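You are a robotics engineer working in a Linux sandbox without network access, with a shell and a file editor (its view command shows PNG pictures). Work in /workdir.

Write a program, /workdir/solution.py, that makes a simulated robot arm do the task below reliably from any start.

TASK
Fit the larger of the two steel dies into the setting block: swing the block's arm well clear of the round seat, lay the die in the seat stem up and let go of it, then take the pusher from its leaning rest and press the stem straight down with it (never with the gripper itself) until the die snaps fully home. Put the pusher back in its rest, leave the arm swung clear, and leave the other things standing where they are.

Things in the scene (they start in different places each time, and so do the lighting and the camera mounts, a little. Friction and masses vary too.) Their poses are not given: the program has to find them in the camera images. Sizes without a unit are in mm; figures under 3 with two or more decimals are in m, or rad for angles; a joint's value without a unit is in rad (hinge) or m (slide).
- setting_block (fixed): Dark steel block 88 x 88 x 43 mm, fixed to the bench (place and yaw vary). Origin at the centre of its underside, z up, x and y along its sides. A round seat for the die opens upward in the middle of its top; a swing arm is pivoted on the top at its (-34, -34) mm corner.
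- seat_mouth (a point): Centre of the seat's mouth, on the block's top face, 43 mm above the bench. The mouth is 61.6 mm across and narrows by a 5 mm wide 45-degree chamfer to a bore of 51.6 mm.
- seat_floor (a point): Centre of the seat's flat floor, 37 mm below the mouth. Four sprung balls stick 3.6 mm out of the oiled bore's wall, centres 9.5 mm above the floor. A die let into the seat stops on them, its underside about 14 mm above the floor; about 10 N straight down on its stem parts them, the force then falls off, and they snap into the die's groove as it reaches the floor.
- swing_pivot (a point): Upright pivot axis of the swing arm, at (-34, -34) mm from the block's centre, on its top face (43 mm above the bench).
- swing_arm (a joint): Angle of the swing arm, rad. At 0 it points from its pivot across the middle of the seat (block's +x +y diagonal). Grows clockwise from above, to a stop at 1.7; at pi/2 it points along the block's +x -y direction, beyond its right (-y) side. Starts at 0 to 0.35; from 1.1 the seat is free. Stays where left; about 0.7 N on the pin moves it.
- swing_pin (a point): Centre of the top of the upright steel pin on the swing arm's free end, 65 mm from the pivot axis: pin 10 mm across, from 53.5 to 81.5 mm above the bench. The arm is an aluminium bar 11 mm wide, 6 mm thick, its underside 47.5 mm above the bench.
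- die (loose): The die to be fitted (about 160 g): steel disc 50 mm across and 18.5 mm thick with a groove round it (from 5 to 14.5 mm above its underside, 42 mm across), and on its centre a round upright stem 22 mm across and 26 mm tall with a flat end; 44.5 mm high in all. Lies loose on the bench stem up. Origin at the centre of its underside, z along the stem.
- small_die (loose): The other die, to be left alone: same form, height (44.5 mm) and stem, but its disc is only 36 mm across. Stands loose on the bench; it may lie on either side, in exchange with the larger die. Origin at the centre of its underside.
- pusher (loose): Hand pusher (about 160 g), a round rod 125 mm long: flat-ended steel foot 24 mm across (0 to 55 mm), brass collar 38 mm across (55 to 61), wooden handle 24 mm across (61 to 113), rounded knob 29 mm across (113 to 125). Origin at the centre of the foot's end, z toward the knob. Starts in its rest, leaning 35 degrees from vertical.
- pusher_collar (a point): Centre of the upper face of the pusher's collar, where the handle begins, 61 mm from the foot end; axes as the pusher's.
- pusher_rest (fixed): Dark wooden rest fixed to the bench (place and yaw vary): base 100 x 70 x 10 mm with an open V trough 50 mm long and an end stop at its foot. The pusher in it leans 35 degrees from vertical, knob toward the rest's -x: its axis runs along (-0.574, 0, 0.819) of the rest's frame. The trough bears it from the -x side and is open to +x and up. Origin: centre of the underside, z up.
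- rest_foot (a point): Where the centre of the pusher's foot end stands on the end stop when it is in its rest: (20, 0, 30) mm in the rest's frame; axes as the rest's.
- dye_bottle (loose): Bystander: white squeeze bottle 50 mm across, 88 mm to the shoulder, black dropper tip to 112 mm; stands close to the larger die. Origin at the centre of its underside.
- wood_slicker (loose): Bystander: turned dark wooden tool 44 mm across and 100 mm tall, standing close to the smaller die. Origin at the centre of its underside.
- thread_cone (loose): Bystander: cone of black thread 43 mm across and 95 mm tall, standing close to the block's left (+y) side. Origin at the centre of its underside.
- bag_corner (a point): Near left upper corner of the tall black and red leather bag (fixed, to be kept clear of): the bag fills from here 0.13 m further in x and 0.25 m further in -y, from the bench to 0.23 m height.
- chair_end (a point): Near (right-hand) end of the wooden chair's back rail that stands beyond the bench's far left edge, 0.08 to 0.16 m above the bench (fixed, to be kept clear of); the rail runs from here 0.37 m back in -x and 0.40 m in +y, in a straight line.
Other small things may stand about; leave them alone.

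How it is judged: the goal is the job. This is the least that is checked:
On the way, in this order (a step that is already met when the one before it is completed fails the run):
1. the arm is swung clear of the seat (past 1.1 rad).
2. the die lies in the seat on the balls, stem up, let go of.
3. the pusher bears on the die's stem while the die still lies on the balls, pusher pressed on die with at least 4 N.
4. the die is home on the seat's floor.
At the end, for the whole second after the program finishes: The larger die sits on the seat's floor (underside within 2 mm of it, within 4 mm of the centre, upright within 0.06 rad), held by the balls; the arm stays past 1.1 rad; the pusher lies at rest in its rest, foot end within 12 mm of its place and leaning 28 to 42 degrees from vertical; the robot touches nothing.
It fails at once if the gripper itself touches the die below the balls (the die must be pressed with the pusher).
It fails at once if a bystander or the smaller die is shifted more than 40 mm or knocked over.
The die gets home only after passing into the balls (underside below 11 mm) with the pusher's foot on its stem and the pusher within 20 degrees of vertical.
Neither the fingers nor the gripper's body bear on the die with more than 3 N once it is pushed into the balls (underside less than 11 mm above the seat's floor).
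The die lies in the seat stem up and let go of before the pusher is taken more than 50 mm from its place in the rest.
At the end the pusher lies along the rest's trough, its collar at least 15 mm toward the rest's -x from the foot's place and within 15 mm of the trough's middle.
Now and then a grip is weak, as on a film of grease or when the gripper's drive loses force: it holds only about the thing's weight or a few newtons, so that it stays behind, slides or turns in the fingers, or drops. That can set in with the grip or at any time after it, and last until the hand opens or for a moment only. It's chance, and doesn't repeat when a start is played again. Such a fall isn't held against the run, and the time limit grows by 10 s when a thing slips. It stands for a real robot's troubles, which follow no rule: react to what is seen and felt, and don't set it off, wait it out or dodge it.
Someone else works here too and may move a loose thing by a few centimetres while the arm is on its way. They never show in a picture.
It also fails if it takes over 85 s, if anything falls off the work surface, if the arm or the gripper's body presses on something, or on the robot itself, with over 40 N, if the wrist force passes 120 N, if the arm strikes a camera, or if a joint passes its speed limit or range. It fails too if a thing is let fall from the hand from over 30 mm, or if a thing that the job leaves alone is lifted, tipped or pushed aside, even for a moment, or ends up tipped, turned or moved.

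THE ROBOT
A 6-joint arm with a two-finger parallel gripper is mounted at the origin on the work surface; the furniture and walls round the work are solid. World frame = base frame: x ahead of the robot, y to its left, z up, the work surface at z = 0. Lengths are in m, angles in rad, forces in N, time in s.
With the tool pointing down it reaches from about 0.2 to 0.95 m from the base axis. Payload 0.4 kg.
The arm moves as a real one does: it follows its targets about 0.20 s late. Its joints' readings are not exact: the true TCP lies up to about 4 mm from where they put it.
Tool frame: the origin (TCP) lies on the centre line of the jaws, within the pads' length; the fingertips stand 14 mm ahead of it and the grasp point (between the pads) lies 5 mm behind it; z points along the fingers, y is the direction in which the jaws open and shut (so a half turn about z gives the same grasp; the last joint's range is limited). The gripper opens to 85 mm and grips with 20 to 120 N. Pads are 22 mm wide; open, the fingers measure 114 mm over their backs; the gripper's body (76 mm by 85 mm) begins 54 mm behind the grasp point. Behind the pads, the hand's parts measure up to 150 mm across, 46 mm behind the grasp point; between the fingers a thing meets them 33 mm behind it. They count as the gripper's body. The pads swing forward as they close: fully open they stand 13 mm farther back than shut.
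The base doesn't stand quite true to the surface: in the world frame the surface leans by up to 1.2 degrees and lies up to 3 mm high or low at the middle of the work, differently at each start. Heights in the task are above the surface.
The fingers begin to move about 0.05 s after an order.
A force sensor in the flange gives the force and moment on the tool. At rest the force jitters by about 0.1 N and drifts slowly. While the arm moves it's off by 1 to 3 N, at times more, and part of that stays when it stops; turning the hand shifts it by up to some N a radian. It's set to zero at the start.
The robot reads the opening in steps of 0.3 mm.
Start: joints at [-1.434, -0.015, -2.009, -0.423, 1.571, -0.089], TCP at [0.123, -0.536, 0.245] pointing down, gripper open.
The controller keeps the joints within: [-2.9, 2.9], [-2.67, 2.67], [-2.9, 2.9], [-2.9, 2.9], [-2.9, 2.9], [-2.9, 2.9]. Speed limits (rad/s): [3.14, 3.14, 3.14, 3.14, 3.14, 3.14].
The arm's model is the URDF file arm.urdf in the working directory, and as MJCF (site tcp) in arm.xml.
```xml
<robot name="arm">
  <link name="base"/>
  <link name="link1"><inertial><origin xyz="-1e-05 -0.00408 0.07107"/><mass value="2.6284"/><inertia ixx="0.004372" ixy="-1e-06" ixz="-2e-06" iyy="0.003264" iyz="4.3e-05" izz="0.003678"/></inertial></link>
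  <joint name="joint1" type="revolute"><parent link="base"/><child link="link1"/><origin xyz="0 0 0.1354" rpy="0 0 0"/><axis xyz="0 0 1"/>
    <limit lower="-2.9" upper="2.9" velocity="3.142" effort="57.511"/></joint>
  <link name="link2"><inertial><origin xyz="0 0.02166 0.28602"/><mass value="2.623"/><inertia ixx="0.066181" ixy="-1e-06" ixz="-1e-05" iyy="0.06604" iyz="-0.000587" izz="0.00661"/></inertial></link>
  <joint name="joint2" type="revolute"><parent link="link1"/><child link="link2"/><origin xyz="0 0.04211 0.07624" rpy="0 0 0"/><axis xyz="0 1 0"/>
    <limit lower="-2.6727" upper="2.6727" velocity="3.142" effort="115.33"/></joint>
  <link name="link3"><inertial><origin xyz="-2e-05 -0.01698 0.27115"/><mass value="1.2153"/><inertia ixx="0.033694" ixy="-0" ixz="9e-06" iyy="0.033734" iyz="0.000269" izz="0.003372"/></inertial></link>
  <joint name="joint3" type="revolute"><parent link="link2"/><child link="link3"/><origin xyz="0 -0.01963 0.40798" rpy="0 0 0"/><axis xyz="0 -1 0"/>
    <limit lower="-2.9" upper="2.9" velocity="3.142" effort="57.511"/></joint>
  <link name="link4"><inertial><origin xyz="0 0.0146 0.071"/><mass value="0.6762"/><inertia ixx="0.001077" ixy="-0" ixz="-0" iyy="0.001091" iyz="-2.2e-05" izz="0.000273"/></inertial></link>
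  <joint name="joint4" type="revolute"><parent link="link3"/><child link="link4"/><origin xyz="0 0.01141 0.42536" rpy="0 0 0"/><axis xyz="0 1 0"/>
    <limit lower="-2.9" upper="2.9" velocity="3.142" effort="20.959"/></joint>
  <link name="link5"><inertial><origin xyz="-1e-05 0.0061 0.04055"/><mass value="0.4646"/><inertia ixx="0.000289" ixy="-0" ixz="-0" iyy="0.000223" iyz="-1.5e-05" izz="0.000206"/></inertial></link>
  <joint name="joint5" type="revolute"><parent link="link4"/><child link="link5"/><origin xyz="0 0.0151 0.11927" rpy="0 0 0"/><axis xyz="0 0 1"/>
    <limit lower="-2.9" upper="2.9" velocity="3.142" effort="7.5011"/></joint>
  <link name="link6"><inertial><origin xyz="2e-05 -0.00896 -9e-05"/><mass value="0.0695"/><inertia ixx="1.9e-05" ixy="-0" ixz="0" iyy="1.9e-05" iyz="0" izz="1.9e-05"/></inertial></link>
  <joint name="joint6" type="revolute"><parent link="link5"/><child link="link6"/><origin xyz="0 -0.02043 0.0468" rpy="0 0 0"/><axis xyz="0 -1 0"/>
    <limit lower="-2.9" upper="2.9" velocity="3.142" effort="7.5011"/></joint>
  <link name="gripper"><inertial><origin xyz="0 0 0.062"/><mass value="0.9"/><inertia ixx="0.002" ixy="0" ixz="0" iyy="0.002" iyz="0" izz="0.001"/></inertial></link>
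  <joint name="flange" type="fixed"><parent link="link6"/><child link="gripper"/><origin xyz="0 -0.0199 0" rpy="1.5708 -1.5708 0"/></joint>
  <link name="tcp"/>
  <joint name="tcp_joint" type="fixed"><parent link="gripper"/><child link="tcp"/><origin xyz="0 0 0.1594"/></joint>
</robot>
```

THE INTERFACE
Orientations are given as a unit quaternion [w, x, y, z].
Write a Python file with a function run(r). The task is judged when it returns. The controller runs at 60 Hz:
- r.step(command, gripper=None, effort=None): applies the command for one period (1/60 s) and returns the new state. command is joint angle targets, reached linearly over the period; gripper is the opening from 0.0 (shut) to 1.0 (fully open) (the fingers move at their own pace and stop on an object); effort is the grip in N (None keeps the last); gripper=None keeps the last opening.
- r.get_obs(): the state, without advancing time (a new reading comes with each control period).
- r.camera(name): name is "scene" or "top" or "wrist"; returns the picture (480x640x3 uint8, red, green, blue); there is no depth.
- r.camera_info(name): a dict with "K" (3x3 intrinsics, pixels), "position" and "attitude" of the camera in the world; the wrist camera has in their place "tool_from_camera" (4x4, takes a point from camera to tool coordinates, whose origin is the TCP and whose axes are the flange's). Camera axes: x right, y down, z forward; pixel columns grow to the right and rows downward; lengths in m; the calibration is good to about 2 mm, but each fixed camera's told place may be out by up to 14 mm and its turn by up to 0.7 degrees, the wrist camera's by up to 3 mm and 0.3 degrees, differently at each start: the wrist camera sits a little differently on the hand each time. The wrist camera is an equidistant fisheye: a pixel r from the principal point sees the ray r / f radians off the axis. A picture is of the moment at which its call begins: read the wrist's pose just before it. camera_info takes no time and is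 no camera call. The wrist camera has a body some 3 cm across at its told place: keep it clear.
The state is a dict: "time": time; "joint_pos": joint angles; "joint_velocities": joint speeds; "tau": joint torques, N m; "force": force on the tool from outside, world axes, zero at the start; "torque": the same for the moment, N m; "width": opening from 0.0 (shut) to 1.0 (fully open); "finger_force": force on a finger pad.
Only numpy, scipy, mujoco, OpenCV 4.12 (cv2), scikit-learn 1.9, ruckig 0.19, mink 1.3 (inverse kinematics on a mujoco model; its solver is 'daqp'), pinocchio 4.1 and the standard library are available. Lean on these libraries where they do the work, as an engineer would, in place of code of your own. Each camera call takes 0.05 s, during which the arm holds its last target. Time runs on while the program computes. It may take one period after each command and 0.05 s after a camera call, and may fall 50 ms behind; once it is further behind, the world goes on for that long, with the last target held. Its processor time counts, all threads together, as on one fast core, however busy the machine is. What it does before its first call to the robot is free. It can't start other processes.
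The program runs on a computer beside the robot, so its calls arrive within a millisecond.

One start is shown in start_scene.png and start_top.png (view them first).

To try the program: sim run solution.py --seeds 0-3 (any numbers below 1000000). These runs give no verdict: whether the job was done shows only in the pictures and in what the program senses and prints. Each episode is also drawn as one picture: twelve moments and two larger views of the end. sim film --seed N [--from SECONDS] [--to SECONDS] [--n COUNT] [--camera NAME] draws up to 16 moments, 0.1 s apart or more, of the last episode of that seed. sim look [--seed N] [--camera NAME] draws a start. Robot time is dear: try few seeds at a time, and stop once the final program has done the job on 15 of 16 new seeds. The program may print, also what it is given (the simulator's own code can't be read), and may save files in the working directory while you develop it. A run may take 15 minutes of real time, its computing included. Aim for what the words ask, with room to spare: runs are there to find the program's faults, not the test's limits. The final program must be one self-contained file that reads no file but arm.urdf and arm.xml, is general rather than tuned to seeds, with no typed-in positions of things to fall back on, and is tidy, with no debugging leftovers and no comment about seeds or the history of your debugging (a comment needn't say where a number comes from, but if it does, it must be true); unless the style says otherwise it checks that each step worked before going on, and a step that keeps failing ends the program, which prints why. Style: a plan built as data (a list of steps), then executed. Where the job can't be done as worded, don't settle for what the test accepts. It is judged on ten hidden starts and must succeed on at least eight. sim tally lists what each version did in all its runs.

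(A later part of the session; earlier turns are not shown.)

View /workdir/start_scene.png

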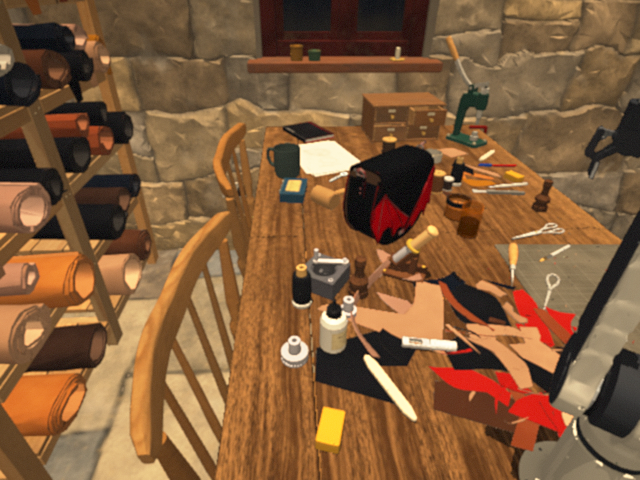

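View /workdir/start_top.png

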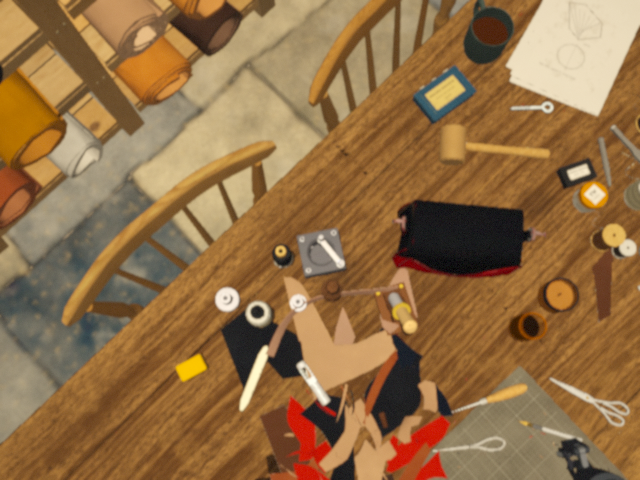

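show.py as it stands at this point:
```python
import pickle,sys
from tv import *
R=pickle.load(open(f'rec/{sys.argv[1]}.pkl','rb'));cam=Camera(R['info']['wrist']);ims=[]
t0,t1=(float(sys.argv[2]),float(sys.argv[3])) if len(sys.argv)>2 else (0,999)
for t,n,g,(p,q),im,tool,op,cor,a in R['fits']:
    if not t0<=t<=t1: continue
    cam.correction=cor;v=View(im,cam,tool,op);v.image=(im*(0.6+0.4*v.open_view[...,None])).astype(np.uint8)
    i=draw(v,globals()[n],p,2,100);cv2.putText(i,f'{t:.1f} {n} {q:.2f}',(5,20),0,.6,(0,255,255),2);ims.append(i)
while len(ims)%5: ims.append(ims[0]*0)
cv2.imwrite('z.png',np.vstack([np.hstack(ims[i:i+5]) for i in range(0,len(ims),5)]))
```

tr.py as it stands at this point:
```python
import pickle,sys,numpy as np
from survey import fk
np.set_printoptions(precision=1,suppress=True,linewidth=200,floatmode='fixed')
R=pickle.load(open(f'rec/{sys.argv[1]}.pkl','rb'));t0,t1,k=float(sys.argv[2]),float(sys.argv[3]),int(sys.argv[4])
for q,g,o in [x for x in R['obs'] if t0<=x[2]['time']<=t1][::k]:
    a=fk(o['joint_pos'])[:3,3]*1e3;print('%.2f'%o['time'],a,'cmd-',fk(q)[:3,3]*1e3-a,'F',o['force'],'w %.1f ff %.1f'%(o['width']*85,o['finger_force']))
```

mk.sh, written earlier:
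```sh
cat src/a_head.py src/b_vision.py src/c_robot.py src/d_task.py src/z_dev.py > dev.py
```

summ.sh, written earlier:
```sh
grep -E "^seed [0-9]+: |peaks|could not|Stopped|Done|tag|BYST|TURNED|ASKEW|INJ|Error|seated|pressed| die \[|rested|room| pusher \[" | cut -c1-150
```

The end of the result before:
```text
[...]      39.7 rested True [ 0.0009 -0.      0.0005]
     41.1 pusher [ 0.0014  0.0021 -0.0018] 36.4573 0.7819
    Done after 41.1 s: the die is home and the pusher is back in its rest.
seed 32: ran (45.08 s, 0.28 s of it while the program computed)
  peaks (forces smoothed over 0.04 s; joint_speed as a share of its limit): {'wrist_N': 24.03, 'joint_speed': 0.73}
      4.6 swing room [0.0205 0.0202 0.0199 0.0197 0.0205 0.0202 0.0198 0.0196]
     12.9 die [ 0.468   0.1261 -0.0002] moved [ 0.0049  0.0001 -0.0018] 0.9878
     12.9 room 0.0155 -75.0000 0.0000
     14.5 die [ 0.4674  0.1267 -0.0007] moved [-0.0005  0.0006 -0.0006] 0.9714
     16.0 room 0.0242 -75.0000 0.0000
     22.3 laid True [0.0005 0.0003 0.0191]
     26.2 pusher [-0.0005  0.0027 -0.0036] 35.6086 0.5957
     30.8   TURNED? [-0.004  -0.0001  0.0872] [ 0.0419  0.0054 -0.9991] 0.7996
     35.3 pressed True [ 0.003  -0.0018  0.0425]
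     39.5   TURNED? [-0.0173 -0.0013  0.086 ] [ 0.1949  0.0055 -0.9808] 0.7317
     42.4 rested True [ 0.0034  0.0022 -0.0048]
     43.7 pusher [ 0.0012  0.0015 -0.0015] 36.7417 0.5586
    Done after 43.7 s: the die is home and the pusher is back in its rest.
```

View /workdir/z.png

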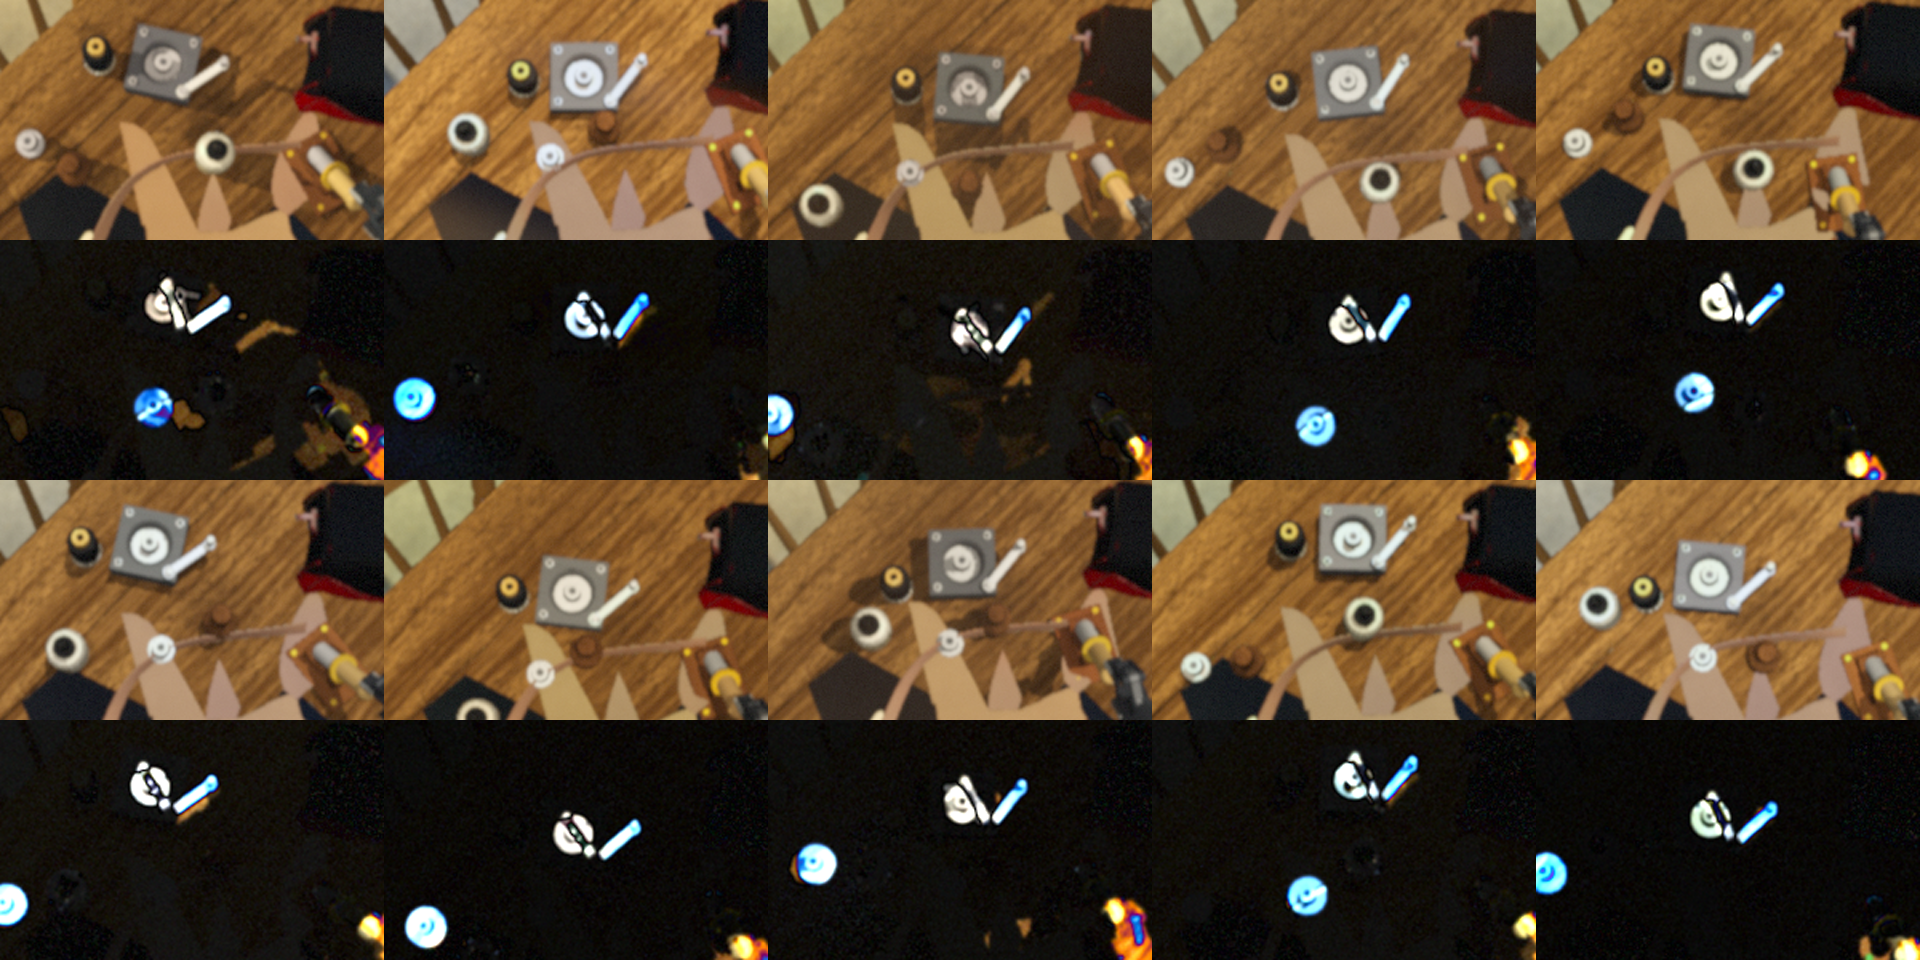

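```bash
cd /workdir; grep -E "^seed [0-9]+:|tag|bag|held|trough| block \[" out2.txt | awk '/^seed (23|25|26|32):/{p=1} /^seed (24|27|28|29|30|31):/{p=0} p' | cut -c1-140; T=($(grep -o "tag [0-9]*" out2.txt | cut -c5-)); python show.py ${T[0]} 26 44; cp z.png a.png; python show.py ${T[9]} 39 44; python -c "
import cv2,numpy as np;cv2.imwrite('z.png',np.vstack([cv2.imread('a.png'),cv2.imread('z.png')]))"; python tr.py ${T[0]} 40.2 42.8 8; echo; python tr.py ${T[9]} 32.8 35.4 8;  echo; python tr.py ${T[9]} 40.3 42.8 10
```

View /workdir/z.png

```text
seed 23: ran (45.18 s, 0.49 s of it while the program computed)
      2.7 block [ 0.5695 -0.088   0.0024] [0.0005 0.001  1.    ] 1.0000 0.2300 0.8471 [ 0.     -0.      0.0002  0.0001  0.     -0.    ]
      2.7 rest [ 0.4508 -0.296   0.034 ] [ 0.4543 -0.2913  0.0324] 0.8497 bag [ 0.5445 -0.373   0.0024]
      4.5 block [ 0.5703 -0.0872  0.0027] [-0.     0.003  1.   ] 1.0000 0.2000 0.8339 [ 0.0006 -0.0008  0.0001  0.0006  0.0002 -0.    ]
     11.4 block [ 0.5703 -0.0869  0.0027] [-0.0008  0.0046  1.    ] 0.9873 1.5200 1.4107 [-0.     -0.0002  0.      0.0027  0.0017 -0.0013]
     17.3 held [-0.0004 -0.0001  0.0392] [-0.0027 -0.0004 -1.    ] 0.8694 0.0197 59.9298
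     30.9 held [0.0009 0.0001 0.087 ] [-0.0015 -0.0004 -1.    ] 0.8538 0.0233 53.0086
     39.4 held [-0.0001 -0.0004  0.0869] [-0.0041 -0.0007 -1.    ] 0.6464 0.0224 78.6464
     41.3 trough False [0.0006 0.0008 0.0013]
    tag 299486
seed 25: ran (46.02 s, 0.18 s of it while the program computed)
      2.5 block [ 0.5387 -0.1294 -0.0004] [0.0023 0.0005 1.    ] 1.0000 0.0100 0.9817 [-0.      0.     -0.      0.0001  0.0002 -0.    ]
      2.5 rest [ 0.4433 -0.3051  0.0302] [ 0.4521 -0.2969  0.0296] 0.8356 bag [ 0.5556 -0.3651 -0.0004]
      4.3 block [ 0.5385 -0.1317 -0.0005] [0.0087 0.0038 1.    ] 0.9973 0.0100 0.9845 [ 0.0002  0.0019 -0.0001 -0.0005  0.0001 -0.    ]
     11.8 block [ 0.5384 -0.1318 -0.0005] [0.0117 0.0067 0.9999] 0.9857 1.3500 1.1632 [ 0.0003  0.0019 -0.     -0.0005 -0.0001  0.0002]
     19.4 held [-0.0012  0.0001  0.0392] [-0.0026  0.0009 -1.    ] 0.9189 0.0197 59.4342
     32.9 held [-0.0003  0.0004  0.0872] [-0.0015  0.0002 -1.    ] 0.7999 0.0227 78.2351
     40.8 held [-0.0003  0.      0.0872] [-0.001   0.0006 -1.    ] 0.9428 0.0227 78.4051
     42.6 trough False [-0.0001 -0.      0.0012]
    tag 328991
seed 26: ran (44.73 s, 0.28 s of it while the program computed)
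      2.7 block [ 0.5561 -0.1149 -0.0023] [0.0012 0.0006 1.    ] 0.9994 0.2700 0.5689 [-0.      0.     -0.0002  0.0001  0.0001 -0.    ]
      2.7 rest [ 0.4454 -0.2993  0.0286] [ 0.4528 -0.2876  0.0277] 0.8999 bag [ 0.5461 -0.3683 -0.0023]
      4.6 block [ 0.558  -0.1158 -0.0028] [0.0057 0.0054 1.    ] 0.9998 0.2700 0.6811 [ 0.0017  0.0006 -0.0002  0.0001  0.0008 -0.0001]
     11.8 block [ 0.5581 -0.1159 -0.003 ] [0.0058 0.0083 0.9999] 0.9908 1.4800 1.0075 [ 0.0014  0.0004 -0.0001 -0.0002  0.0018  0.0004]
     17.9 held [ 0.0002 -0.0003  0.0391] [-0.0029 -0.0002 -1.    ] 0.8077 0.0200 58.9221
     31.8 held [-0.0001 -0.0001  0.0874] [ 0.     -0.0006 -1.    ] 0.8806 0.0227 77.1270
     39.7 held [-0.0003 -0.0001  0.0874] [ 0.0003  0.0004 -1.    ] 0.8105 0.0227 78.7235
     41.4 trough False [-0.      0.      0.0012]
    tag 303832
seed 32: ran (45.08 s, 0.28 s of it while the program computed)
      2.8 block [ 0.539  -0.092   0.0016] [ 0.0006 -0.0003  1.    ] 0.9952 0.2500 0.7568 [ 0.      0.      0.0001 -0.      0.     -0.    ]
      2.8 rest [ 0.4205 -0.308   0.0312] [ 0.4207 -0.3077  0.0316] 0.9359 bag [ 0.5419 -0.3773  0.0016]
      4.6 block [ 0.5381 -0.092   0.0012] [0.0009 0.0013 1.    ] 0.9972 0.2300 0.3758 [-0.0007  0.0001 -0.0002  0.0001 -0.0008  0.    ]
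     11.5 block [ 0.5381 -0.0919  0.0011] [-0.0034  0.0016  1.    ] 0.9818 1.5400 1.2578 [-0.0007  0.0004 -0.0001  0.0009 -0.0011 -0.0006]
     19.2 held [-0.0004  0.0001  0.0395] [ 0.0017  0.0013 -1.    ] 0.9980 0.0197 60.0842
     30.8 held [-0.0023 -0.0003  0.0873] [ 0.001   0.0002 -1.    ] 0.4943 0.0238 19.6816
     39.5 held [-0.0064 -0.0006  0.0872] [ 0.0386  0.0046 -0.9992] 0.6741 0.0222 78.7456
     41.4 trough False [0.0008 0.0009 0.0018]
    tag 308711
40.21 [ 406.9 -317.3  117.7] cmd- [ 0.1 -0.3 -2.4] F [-1.7  2.0  3.1] w 22.4 ff 78.7
40.34 [ 407.1 -317.5  115.9] cmd- [-0.1 -0.1 -0.7] F [-1.5  1.8  3.1] w 22.4 ff 78.7
40.48 [ 407.2 -317.6  115.6] cmd- [-0.2 -0.1 -1.6] F [-1.4  1.8  3.4] w 22.4 ff 78.7
40.61 [ 407.2 -317.7  114.6] cmd- [-0.3 -0.0 -3.3] F [-1.3  1.7  3.6] w 22.4 ff 78.7
40.74 [ 407.1 -317.6  112.2] cmd- [-0.2 -0.2 -3.6] F [-1.4  2.0  3.4] w 22.4 ff 78.7
40.88 [ 407.1 -317.5  109.6] cmd- [-0.2 -0.3 -3.7] F [-2.1  2.0  3.3] w 22.4 ff 78.7
41.01 [ 407.1 -317.5  107.0] cmd- [-0.2 -0.3 -2.7] F [-2.0  1.3  2.9] w 22.4 ff 78.7
41.14 [ 407.3 -317.1  105.0] cmd- [-0.5 -0.8 -0.8] F [-1.8  2.0  2.8] w 22.4 ff 78.7
41.27 [ 407.6 -316.9  104.5] cmd- [-0.9 -1.2 -0.2] F [-1.5  1.6  3.6] w 22.4 ff 78.7
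41.41 [ 407.5 -316.9  104.4] cmd- [-0.5 -1.0 -0.8] F [-1.8  2.3  3.7] w 22.4 ff 78.7
41.54 [ 407.7 -317.0  104.0] cmd- [ 0.2 -0.6 -2.2] F [-1.9  4.3  5.4] w 22.4 ff 78.7
41.67 [ 408.4 -316.8  103.0] cmd- [ 0.3 -0.4 -3.0] F [-1.6  5.1  5.8] w 22.4 ff 78.7
41.81 [ 409.3 -316.5  101.5] cmd- [ 0.3 -0.3 -3.3] F [-2.1  7.5  7.6] w 22.4 ff 78.8
41.94 [ 410.2 -316.4  100.5] cmd- [-0.9 -0.2 -0.5] F [-12.0  11.1  18.9] w 22.4 ff 79.7
42.08 [ 410.2 -316.4  100.5] cmd- [-0.9 -0.2 -0.5] F [-11.2  10.8  17.7] w 22.4 ff 79.7
42.21 [ 410.1 -316.4  100.5] cmd- [-0.8 -0.2 -0.5] F [-9.1 10.3 15.3] w 22.4 ff 79.7
42.34 [ 407.5 -318.8   99.1] cmd- [1.8 2.2 1.0] F [-1.7  1.5  5.6] w 40.8 ff 0.0
42.48 [ 408.7 -317.1   99.0] cmd- [0.6 0.5 1.1] F [-1.6  2.3  4.8] w 47.9 ff 0.0
42.61 [ 408.4 -317.3   99.0] cmd- [-1.1 -0.5  4.3] F [-1.7  2.1  4.4] w 47.9 ff 0.0
42.74 [ 407.1 -317.3  101.8] cmd- [-7.7 -5.1 14.5] F [-1.6  2.0  2.7] w 47.9 ff 0.0

32.81 [538.0 -91.9 158.2] cmd- [-0.2 -0.2 -2.9] F [-1.1  0.2 -0.3] w 23.8 ff 19.4
32.94 [537.9 -91.8 156.2] cmd- [-0.1 -0.3 -2.9] F [-0.7  0.2  0.1] w 23.8 ff 19.4
33.08 [537.9 -91.9 154.1] cmd- [-0.1 -0.3 -3.1] F [-1.5  0.4  1.0] w 23.8 ff 19.2
33.21 [538.4 -93.2 153.2] cmd- [-0.7  1.2 -4.3] F [-1.7  0.2  3.2] w 23.8 ff 19.2
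33.34 [538.1 -93.7 150.8] cmd- [-0.5  2.2 -4.0] F [-1.1 -0.1  3.3] w 23.8 ff 19.5
33.48 [537.9 -93.0 148.2] cmd- [-0.3  1.9 -3.5] F [-0.5 -0.4  0.8] w 23.5 ff 19.9
33.61 [537.7 -92.0 145.7] cmd- [-0.0  1.0 -3.2] F [-0.6 -0.1  2.6] w 23.3 ff 19.4
33.74 [538.1 -91.7 144.1] cmd- [-0.4  0.7 -3.7] F [-1.6  0.2  5.4] w 22.2 ff 78.0
33.88 [539.2 -91.1 143.6] cmd- [-1.6 -0.0 -5.3] F [-3.6  1.3 10.2] w 22.2 ff 78.2
34.01 [540.0 -89.3 142.0] cmd- [-3.0 -2.1 -5.9] F [0.4 2.3 5.8] w 22.2 ff 78.0
34.14 [538.9 -89.2 138.8] cmd- [-2.6 -2.9 -4.8] F [ 1.2 -0.4  0.5] w 22.2 ff 78.2
34.27 [535.7 -89.2 133.0] cmd- [ 1.0 -3.8 -1.1] F [-0.7  0.5 -1.3] w 22.2 ff 79.1
34.41 [536.2 -91.0 131.6] cmd- [ 1.2 -2.6 -1.9] F [ 0.0  0.3 -0.8] w 22.2 ff 79.1
34.54 [537.3 -92.5 130.9] cmd- [ 0.4 -1.2 -3.2] F [-1.2  0.8  6.0] w 22.2 ff 79.3
34.67 [538.8 -93.3 130.8] cmd- [-1.1 -0.2 -5.3] F [-4.1  1.3 13.2] w 22.2 ff 80.1
34.81 [540.2 -93.8 130.7] cmd- [-3.1  0.8 -7.4] F [-5.2  1.2 17.0] w 22.2 ff 80.6
34.94 [541.4 -94.2 130.7] cmd- [-5.3  1.7 -9.5] F [-5.6  1.5 19.7] w 22.2 ff 80.9
35.08 [542.3 -94.4 130.7] cmd- [-4.3  2.4 -0.0] F [-6.7  1.6 22.6] w 22.2 ff 81.2
35.21 [541.6 -94.2 130.9] cmd- [-3.5  2.1 -0.2] F [ 1.5 -0.1  9.6] w 22.2 ff 79.8
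35.34 [539.9 -93.9 130.9] cmd- [-1.8  1.8  0.0] F [ 1.6 -0.0  6.7] w 22.2 ff 79.6

40.30 [ 371.9 -323.4  113.4] cmd- [ 0.4 -0.2 -2.9] F [-0.7 -0.5 -2.4] w 22.2 ff 78.6
40.47 [ 372.1 -323.9  111.1] cmd- [ 0.2  0.2 -0.6] F [-1.1 -0.7 -1.9] w 22.2 ff 78.6
40.63 [ 372.3 -323.9  110.7] cmd- [ 0.1  0.2 -1.9] F [-1.0 -0.5 -1.9] w 22.2 ff 78.6
40.80 [ 372.4 -323.7  109.0] cmd- [-0.0  0.2 -3.5] F [-1.0 -0.7 -2.0] w 22.2 ff 78.6
40.97 [ 372.4 -323.6  105.8] cmd- [-0.0  0.0 -3.7] F [-0.8 -0.5 -1.7] w 22.2 ff 78.6
41.13 [ 372.6 -323.3  102.7] cmd- [-0.3 -0.3 -3.3] F [-0.3  0.1 -1.0] w 22.2 ff 78.7
41.30 [ 373.1 -322.8  100.6] cmd- [-0.9 -1.0 -1.1] F [-0.4  1.3 -0.9] w 22.2 ff 78.8
41.47 [ 373.2 -322.7  100.1] cmd- [-1.2 -1.3 -0.7] F [-0.6  1.5 -0.3] w 22.2 ff 78.8
41.63 [ 373.2 -322.7   99.9] cmd- [-0.4 -1.2 -2.2] F [0.4 2.9 1.0] w 22.2 ff 78.9
41.80 [ 373.7 -322.5   98.3] cmd- [ 0.3 -1.3 -3.0] F [0.3 5.6 3.4] w 22.2 ff 79.0
41.97 [ 374.6 -321.8   95.9] cmd- [ 0.7 -2.0 -2.8] F [1.1 6.3 3.7] w 22.2 ff 79.0
42.13 [ 375.5 -321.2   93.7] cmd- [ 0.4 -1.5  0.0] F [-7.5  9.6 12.6] w 22.2 ff 80.1
42.30 [ 375.7 -321.4   93.7] cmd- [ 0.2 -1.3  0.0] F [-12.7  10.9  16.9] w 22.2 ff 80.9
42.47 [ 375.1 -322.2   93.0] cmd- [ 0.9 -0.5  0.7] F [2.1 0.9 1.6] w 25.7 ff 0.7
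42.63 [ 373.5 -323.9   92.3] cmd- [2.4 1.2 1.4] F [-1.1 -0.7 -0.4] w 47.6 ff 0.0
42.80 [ 375.1 -322.8   92.7] cmd- [-0.2 -0.1  2.4] F [-1.5 -1.3 -0.2] w 47.9 ff 0.0
```

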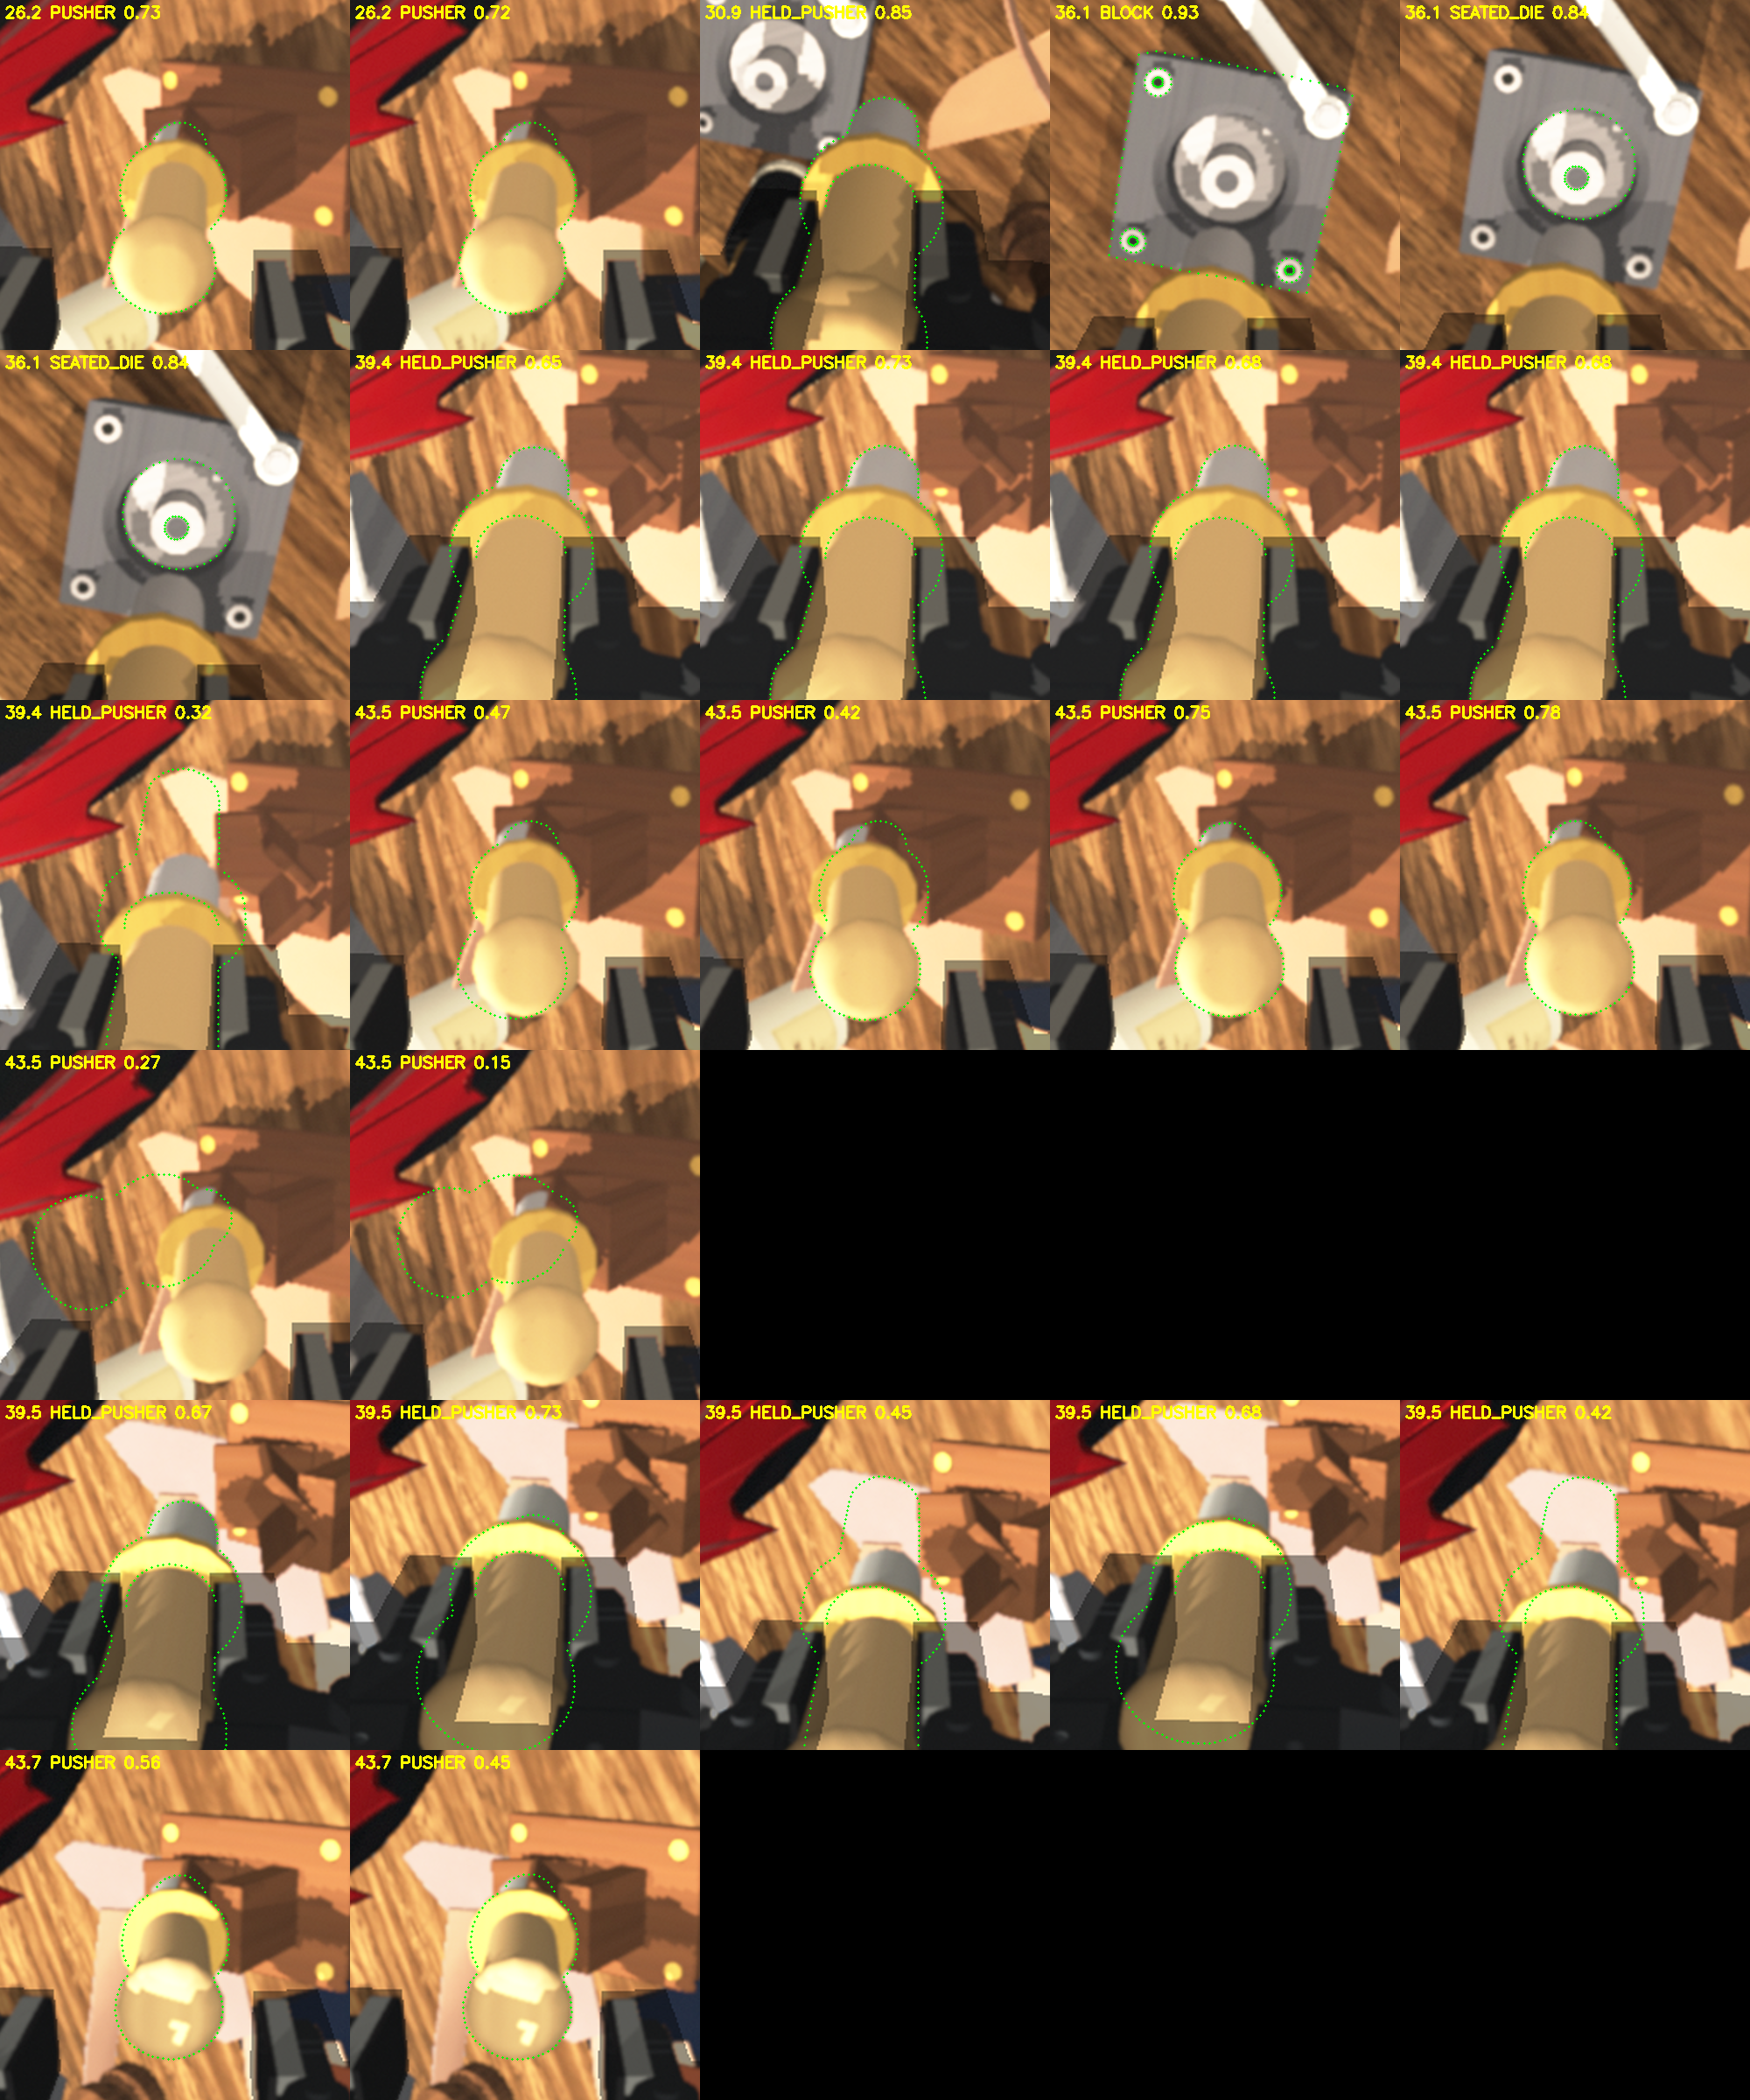

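```bash
cd /workdir; wc -l src/*; cat src/a_head.py src/c_robot.py; cat mk.sh summ.sh src/z_dev.py
```

```bash
cd /workdir; cat src/b_vision.py
```

```bash
cd /workdir; head -c 29000 src/d_task.py
```

```bash
cd /workdir; tail -c +29001 src/d_task.py; sim tally
```

```text
  143 src/a_head.py
  376 src/b_vision.py
  143 src/c_robot.py
  548 src/d_task.py
   31 src/z_dev.py
   15 src/z_inj.py
 1256 total
"""Fit the larger die into the setting block and press it home with the pusher.

The job is the list PLAN at the end of this file. Each step looks, acts and then
checks its own result; a step that fails is tried again, and one that keeps
failing ends the program with the reason.

Things are found by sweeping colour templates over horizontal planes and then
measured by fitting their outlines to the edges in the wrist camera's pictures.
Lengths are in m, angles in rad, forces in N; a pose is a 4x4 matrix.
"""
from collections.abc import Callable
from dataclasses import dataclass
from functools import cached_property

import cv2
import mink
import mujoco
import numpy as np
from scipy.optimize import approx_fprime
from scipy.sparse.csgraph import dijkstra
from scipy.spatial.transform import Rotation

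cv2.setNumThreads(1)

MM = 1e-3
PERIOD = 1 / 60
UP = np.array([0.0, 0.0, 1.0])

BLOCK_HALF, BLOCK_TOP = 44 * MM, 43 * MM
SEAT_FLOOR, ON_BALLS = 6 * MM, 20 * MM        # the die's underside, above the block's
PIVOT = np.array([-34, -34, 0]) * MM
PIN_REACH, PIN_TOP = 65 * MM, 81.5 * MM
DIE_RADIUS, SMALL_DIE_RADIUS, DISC_TOP, DIE_TOP = 25 * MM, 18 * MM, 18.5 * MM, 44.5 * MM
STEM_WIDTH, HANDLE_WIDTH = 22 * MM, 24 * MM
PUSHER_LENGTH, REST_LEAN, REST_FOOT_HEIGHT = 125 * MM, np.radians(35), 30 * MM
BAG_SIZE = np.array([0.13, 0.25, 0.23])
FULL_OPENING = 85 * MM


class StepFailed(Exception):
    """A step did not do its job and may be tried again."""


class Hopeless(Exception):
    """The job cannot be finished from the present state."""


# ---------------------------------------------------------------- geometry

def pose_of(position=(0, 0, 0), rotation=None):
    pose = np.eye(4)
    pose[:3, 3] = position
    if rotation is not None:
        pose[:3, :3] = rotation
    return pose


def turn(vector):
    return cv2.Rodrigues(np.asarray(vector, float))[0]


def turn_between(start, end):
    """The world-frame rotation vector that takes one pose's attitude to another's."""
    return Rotation.from_matrix(end[:3, :3] @ start[:3, :3].T).as_rotvec()


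def apply(pose, points):
    return np.asarray(points) @ pose[:3, :3].T + pose[:3, 3]


def moved(pose, shift, rotation=(0, 0, 0)):
    """The pose shifted, and turned about its own origin, along the world's axes."""
    return pose_of(pose[:3, 3] + shift, turn(rotation) @ pose[:3, :3])


def unit(vector):
    return vector / (np.linalg.norm(vector, axis=-1, keepdims=True) + 1e-12)


def heading(angle):
    return np.array([np.cos(angle), np.sin(angle), 0.0])


def bearing(vector):
    return np.arctan2(vector[1], vector[0])


def angle_between(a, b):
    return np.arccos(np.clip(unit(a) @ unit(b), -1, 1))


def swing_onto(a, b):
    """The shortest rotation vector that takes direction a to direction b."""
    return unit(np.cross(a, b)) * angle_between(a, b)


def hand_down(position, yaw):
    """A tool pose with the fingers pointing down and the camera's side toward yaw."""
    return pose_of(position, turn(UP * yaw) @ np.diag([1.0, -1, -1]))


def behind(tool, distance):
    """The tool pose drawn back along its fingers."""
    return tool @ pose_of(-UP * distance)


def circle(radius, z, centre=(0, 0), count=36):
    a = np.linspace(0, 2 * np.pi, count, endpoint=False)
    return np.c_[centre[0] + radius * np.cos(a), centre[1] + radius * np.sin(a), np.full(count, z)]


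def lathe(*profile):
    """Corner points of a convex turned part, from (radius, height) pairs in mm."""
    return np.vstack([circle(radius * MM, z * MM) for radius, z in profile])


def box(xs, ys, zs):
    return np.array(np.meshgrid(xs, ys, zs)).reshape(3, -1).T


def finger_parts(opening):
    """The palm, pads and finger links as convex point sets in the tool frame."""
    gap = opening / 2 / MM
    back = 13 * (opening / FULL_OPENING) ** 2
    knuckle = 64 + 11 * opening / FULL_OPENING
    parts = [box([-16, 16], [-40, 40], [-59, -90])]
    for side in (-1, 1):
        parts.append(box([-11, 11], side * np.array([gap, gap + 15]), np.array([14, -5, -24]) - back))
        parts.append(np.vstack([box([-14, 14], side * np.array([gap, gap + 22]), [-24 - back]),
                                box([-19, 19], side * np.array([gap / 2 + 10, 45, knuckle]), [-51]),
                                box([-19, 19], side * np.array([10, knuckle]), [-90])]))
    return [part * MM for part in parts]


def hand_cloud(opening, camera):
    """Points all over the gripper and the wrist camera's body, in the tool frame."""
    parts = finger_parts(opening) + [box([-38, 0, 38], [-42, 0, 42], [-59, -110, -160]) * MM,
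                                     camera + box([-16, 16], [-16, 16], [-16, 16]) * MM]
    between = [share * part[:, None] + (1 - share) * part for part in parts for share in (0.5, 0.75)]
    points = np.vstack([points.reshape(-1, 3) for points in between])
    return points[np.unique(np.round(points / (6 * MM)), axis=0, return_index=True)[1]]


# ------------------------------------------------------------------- robot

class Robot:
    """Straight-line tool motion, guarded motion, the gripper and the cameras."""

    MAX_JOINT_STEP = 2.4 * PERIOD
    BUMP_FORCE = 14.0

    def __init__(self, link):
        self.link = link
        model = mujoco.MjModel.from_xml_path("arm.xml")
        self.commanded, self.measured = mink.Configuration(model), mink.Configuration(model)
        self.task = mink.FrameTask("tcp", "site", position_cost=1.0, orientation_cost=0.3)
        self.limits = [mink.ConfigurationLimit(model)]
        self.cameras = {name: Camera(link.camera_info(name)) for name in ("top", "wrist")}
        self.state = link.get_obs()
        self.joints = np.array(self.state["joint_pos"])
        self.target = self.tool()
        self.jaws, self.effort = 1.0, 40.0
        self.held_width = None      # while a thing is held, the width at which it is held

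    def tool(self):
        self.measured.update(self.state["joint_pos"])
        return self.measured.get_transform_frame_to_world("tcp", "site").as_matrix()

    @property
    def opening(self):
        return self.state["width"] * FULL_OPENING

    def solve(self, pose, joints, iterations):
        self.commanded.update(joints)
        self.task.set_target(mink.SE3.from_matrix(pose))
        for _ in range(iterations):
            velocity = mink.solve_ik(self.commanded, [self.task], 1.0, "daqp", 1e-6, limits=self.limits)
            self.commanded.integrate_inplace(velocity, 1.0)
        return self.commanded.q

    def send(self, pose):
        change = self.solve(pose, self.joints, 2) - self.joints
        self.joints = self.joints + change * min(1.0, self.MAX_JOINT_STEP / (abs(change).max() + 1e-12))
        self.target = pose
        self.hold()

    def hold(self):
        """Let one period pass; stops the arm and fails as soon as a held thing leaves the fingers."""
        self.state = self.link.step(self.joints, self.jaws, self.effort)
        if self.held_width and self.opening < self.held_width - 5 * MM:
            self.held_width = None
            self.stop()
            raise StepFailed("it slipped out of the fingers")

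    def wait(self, seconds):
        """Hold still; returns the mean force over the time."""
        forces = []
        for _ in range(round(seconds / PERIOD)):
            self.hold()
            forces.append(self.state["force"])
        return np.mean(forces, axis=0)

    def settle(self, tolerance=1.0 * MM):
        for _ in range(50):
            if (np.linalg.norm(self.tool()[:3, 3] - self.target[:3, 3]) < tolerance
                    and abs(self.state["joint_velocities"]).max() < 0.05):
                return
            self.hold()

    def move(self, *poses, speed=0.4, overlap=0.3):
        """Go through the poses in straight lines with rounded corners; fails on a sudden force."""
        start = previous = self.target
        legs, begin, end = [], 0.0, 0.0
        for pose in poses:
            shift, rotation = pose[:3, 3] - previous[:3, 3], turn_between(previous, pose)
            length, angle = np.linalg.norm(shift), np.linalg.norm(rotation)
            duration = max(1.6 * length / speed, np.sqrt(6 * length / (4 * speed)), angle / 1.1, np.sqrt(0.7 * angle), 0.1)
            if legs:
                begin = end - overlap * min(duration, legs[-1][1])
            legs.append((begin, duration, shift, rotation))
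            previous, end = pose, begin + duration
        usual = self.state["force"].copy()
        for time in np.arange(PERIOD, end + PERIOD, PERIOD):
            pose = start
            for begin, duration, shift, rotation in legs:
                share = 0.5 - 0.5 * np.cos(np.pi * np.clip((time - begin) / duration, 0, 1))
                pose = moved(pose, shift * share, rotation * share)
            self.send(pose)
            usual += (self.state["force"] - usual) * PERIOD / 0.6
            if np.linalg.norm(self.state["force"] - usual) > self.BUMP_FORCE:
                self.stop()
                raise StepFailed("the hand bumped into something")

    def stop(self):
        """Give up the rest of a motion and stay where the arm is."""
        self.joints = np.array(self.state["joint_pos"])
        self.target = self.tool()
        self.wait(0.3)

    def feel(self, goal, speed, limit, tip=(0, 0, 0), give=0.0):
        """Move straight to goal until the force against the motion passes limit; returns whether it did.

        Joints stick and the wrist bends, so the tool point tip is steered back onto its line.
        With give (m/s per N), for a close fit, that line yields to forces across it, and the
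        motion slows while the tip is off the line or meets resistance.
        """
        zero = self.wait(0.1)
        start, shift = self.target, goal - self.target[:3, 3]
        length, direction = np.linalg.norm(shift), unit(shift)
        across = np.eye(3) - np.outer(direction, direction)
        force, yielded, steered = np.zeros((3, 3))
        advance, time_left = 0.0, 0.3
        while time_left > 0:
            force += 0.5 * (self.state["force"] - zero - force)
            off = apply(self.tool(), tip) - apply(start, tip)
            if -force @ direction > limit:
                self.send(moved(start, direction * (off @ direction) + yielded))
                self.wait(0.25)
                return True
            yielded += give * PERIOD * unit(across @ force) * np.clip(np.linalg.norm(across @ force) - 2.0, 0, 8)
            astray = yielded - across @ off
            steered += 2.0 * PERIOD * astray
            caution = np.linalg.norm(astray) / MM + np.linalg.norm(force) / 6 if give else 0.0
            advance = min(length, advance + speed * PERIOD * np.clip(1.5 - caution, 0.2, 1))
            time_left -= PERIOD * (advance == length)
            self.send(moved(start, direction * advance + yielded + steered))
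        return False

    def set_jaws(self, opening, effort=40.0):
        self.jaws, self.effort = float(np.clip(opening / FULL_OPENING, 0, 1)), effort
        self.held_width = None

    def wait_for_jaws(self):
        """Wait until the fingers have stopped; returns the opening."""
        readings = []
        while len(readings) < 14 or (np.ptp(readings[-7:]) > 0.4 * MM and len(readings) < 120):
            self.hold()
            readings.append(self.opening)
        return self.opening

    def look(self, name="wrist"):
        self.state = self.link.get_obs()
        tool = self.tool() if name == "wrist" else np.eye(4)
        return View(self.link.camera(name), self.cameras[name], tool, self.opening)


cat src/a_head.py src/b_vision.py src/c_robot.py src/d_task.py src/z_dev.py > dev.py
grep -E "^seed [0-9]+: |peaks|could not|Stopped|Done|tag|BYST|TURNED|ASKEW|INJ|Error|seated|pressed| die \[|rested|trough|laid|room| pusher \[" | cut -c1-260


import pickle, os, traceback
np.set_printoptions(precision=4, suppress=True, linewidth=200)
_REC = dict(obs=[], pics=[], log=[], fits=[])
_T = [0.0]
def log(*a):
    s = "%5.1f " % _T[0] + " ".join(("%.4f" % x if isinstance(x, (float, np.floating)) else str(x)) for x in a)
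    _REC["log"].append(s); print(s)
class _Link:
    def __init__(s, r): s.r = r
    def step(s, q, g=None, e=None):
        o = s.r.step(q, g, e); _T[0] = o["time"]; _REC["obs"].append((np.array(q), g, o)); return o
    def get_obs(s): return s.r.get_obs()
    def camera_info(s, n): return s.r.camera_info(n)
    def camera(s, n):
        o = s.r.get_obs(); im = s.r.camera(n); _REC["pics"].append((n, o, im)); return im
_fit = fit
def fit(shape, guess, views, *a, **k):
    res = _fit(shape, guess, views, *a, **k)
    v = views[-1]
    _REC["fits"].append((_T[0], [n for n in ("BLOCK", "DIE", "DIE_ON_STEEL", "SEATED_DIE", "PUSHER", "HELD_PUSHER") if globals()[n] is shape][0], guess, res, v.image, v.tool, v.opening, v.camera.correction.copy(), a))
    return res
_run = run
def run(r):
    try: _run(_Link(r))
    except Exception: print(traceback.format_exc())
    _REC["end_top"] = r.camera("top")
    _REC["info"] = {n: r.camera_info(n) for n in ("top", "wrist", "scene")}
    tag = "%06d" % int(_REC["info"]["top"]["position"][0] * 1e6); print("tag", tag)
    os.makedirs("rec", exist_ok=True); pickle.dump(_REC, open(f"rec/{tag}.pkl", "wb"))
```

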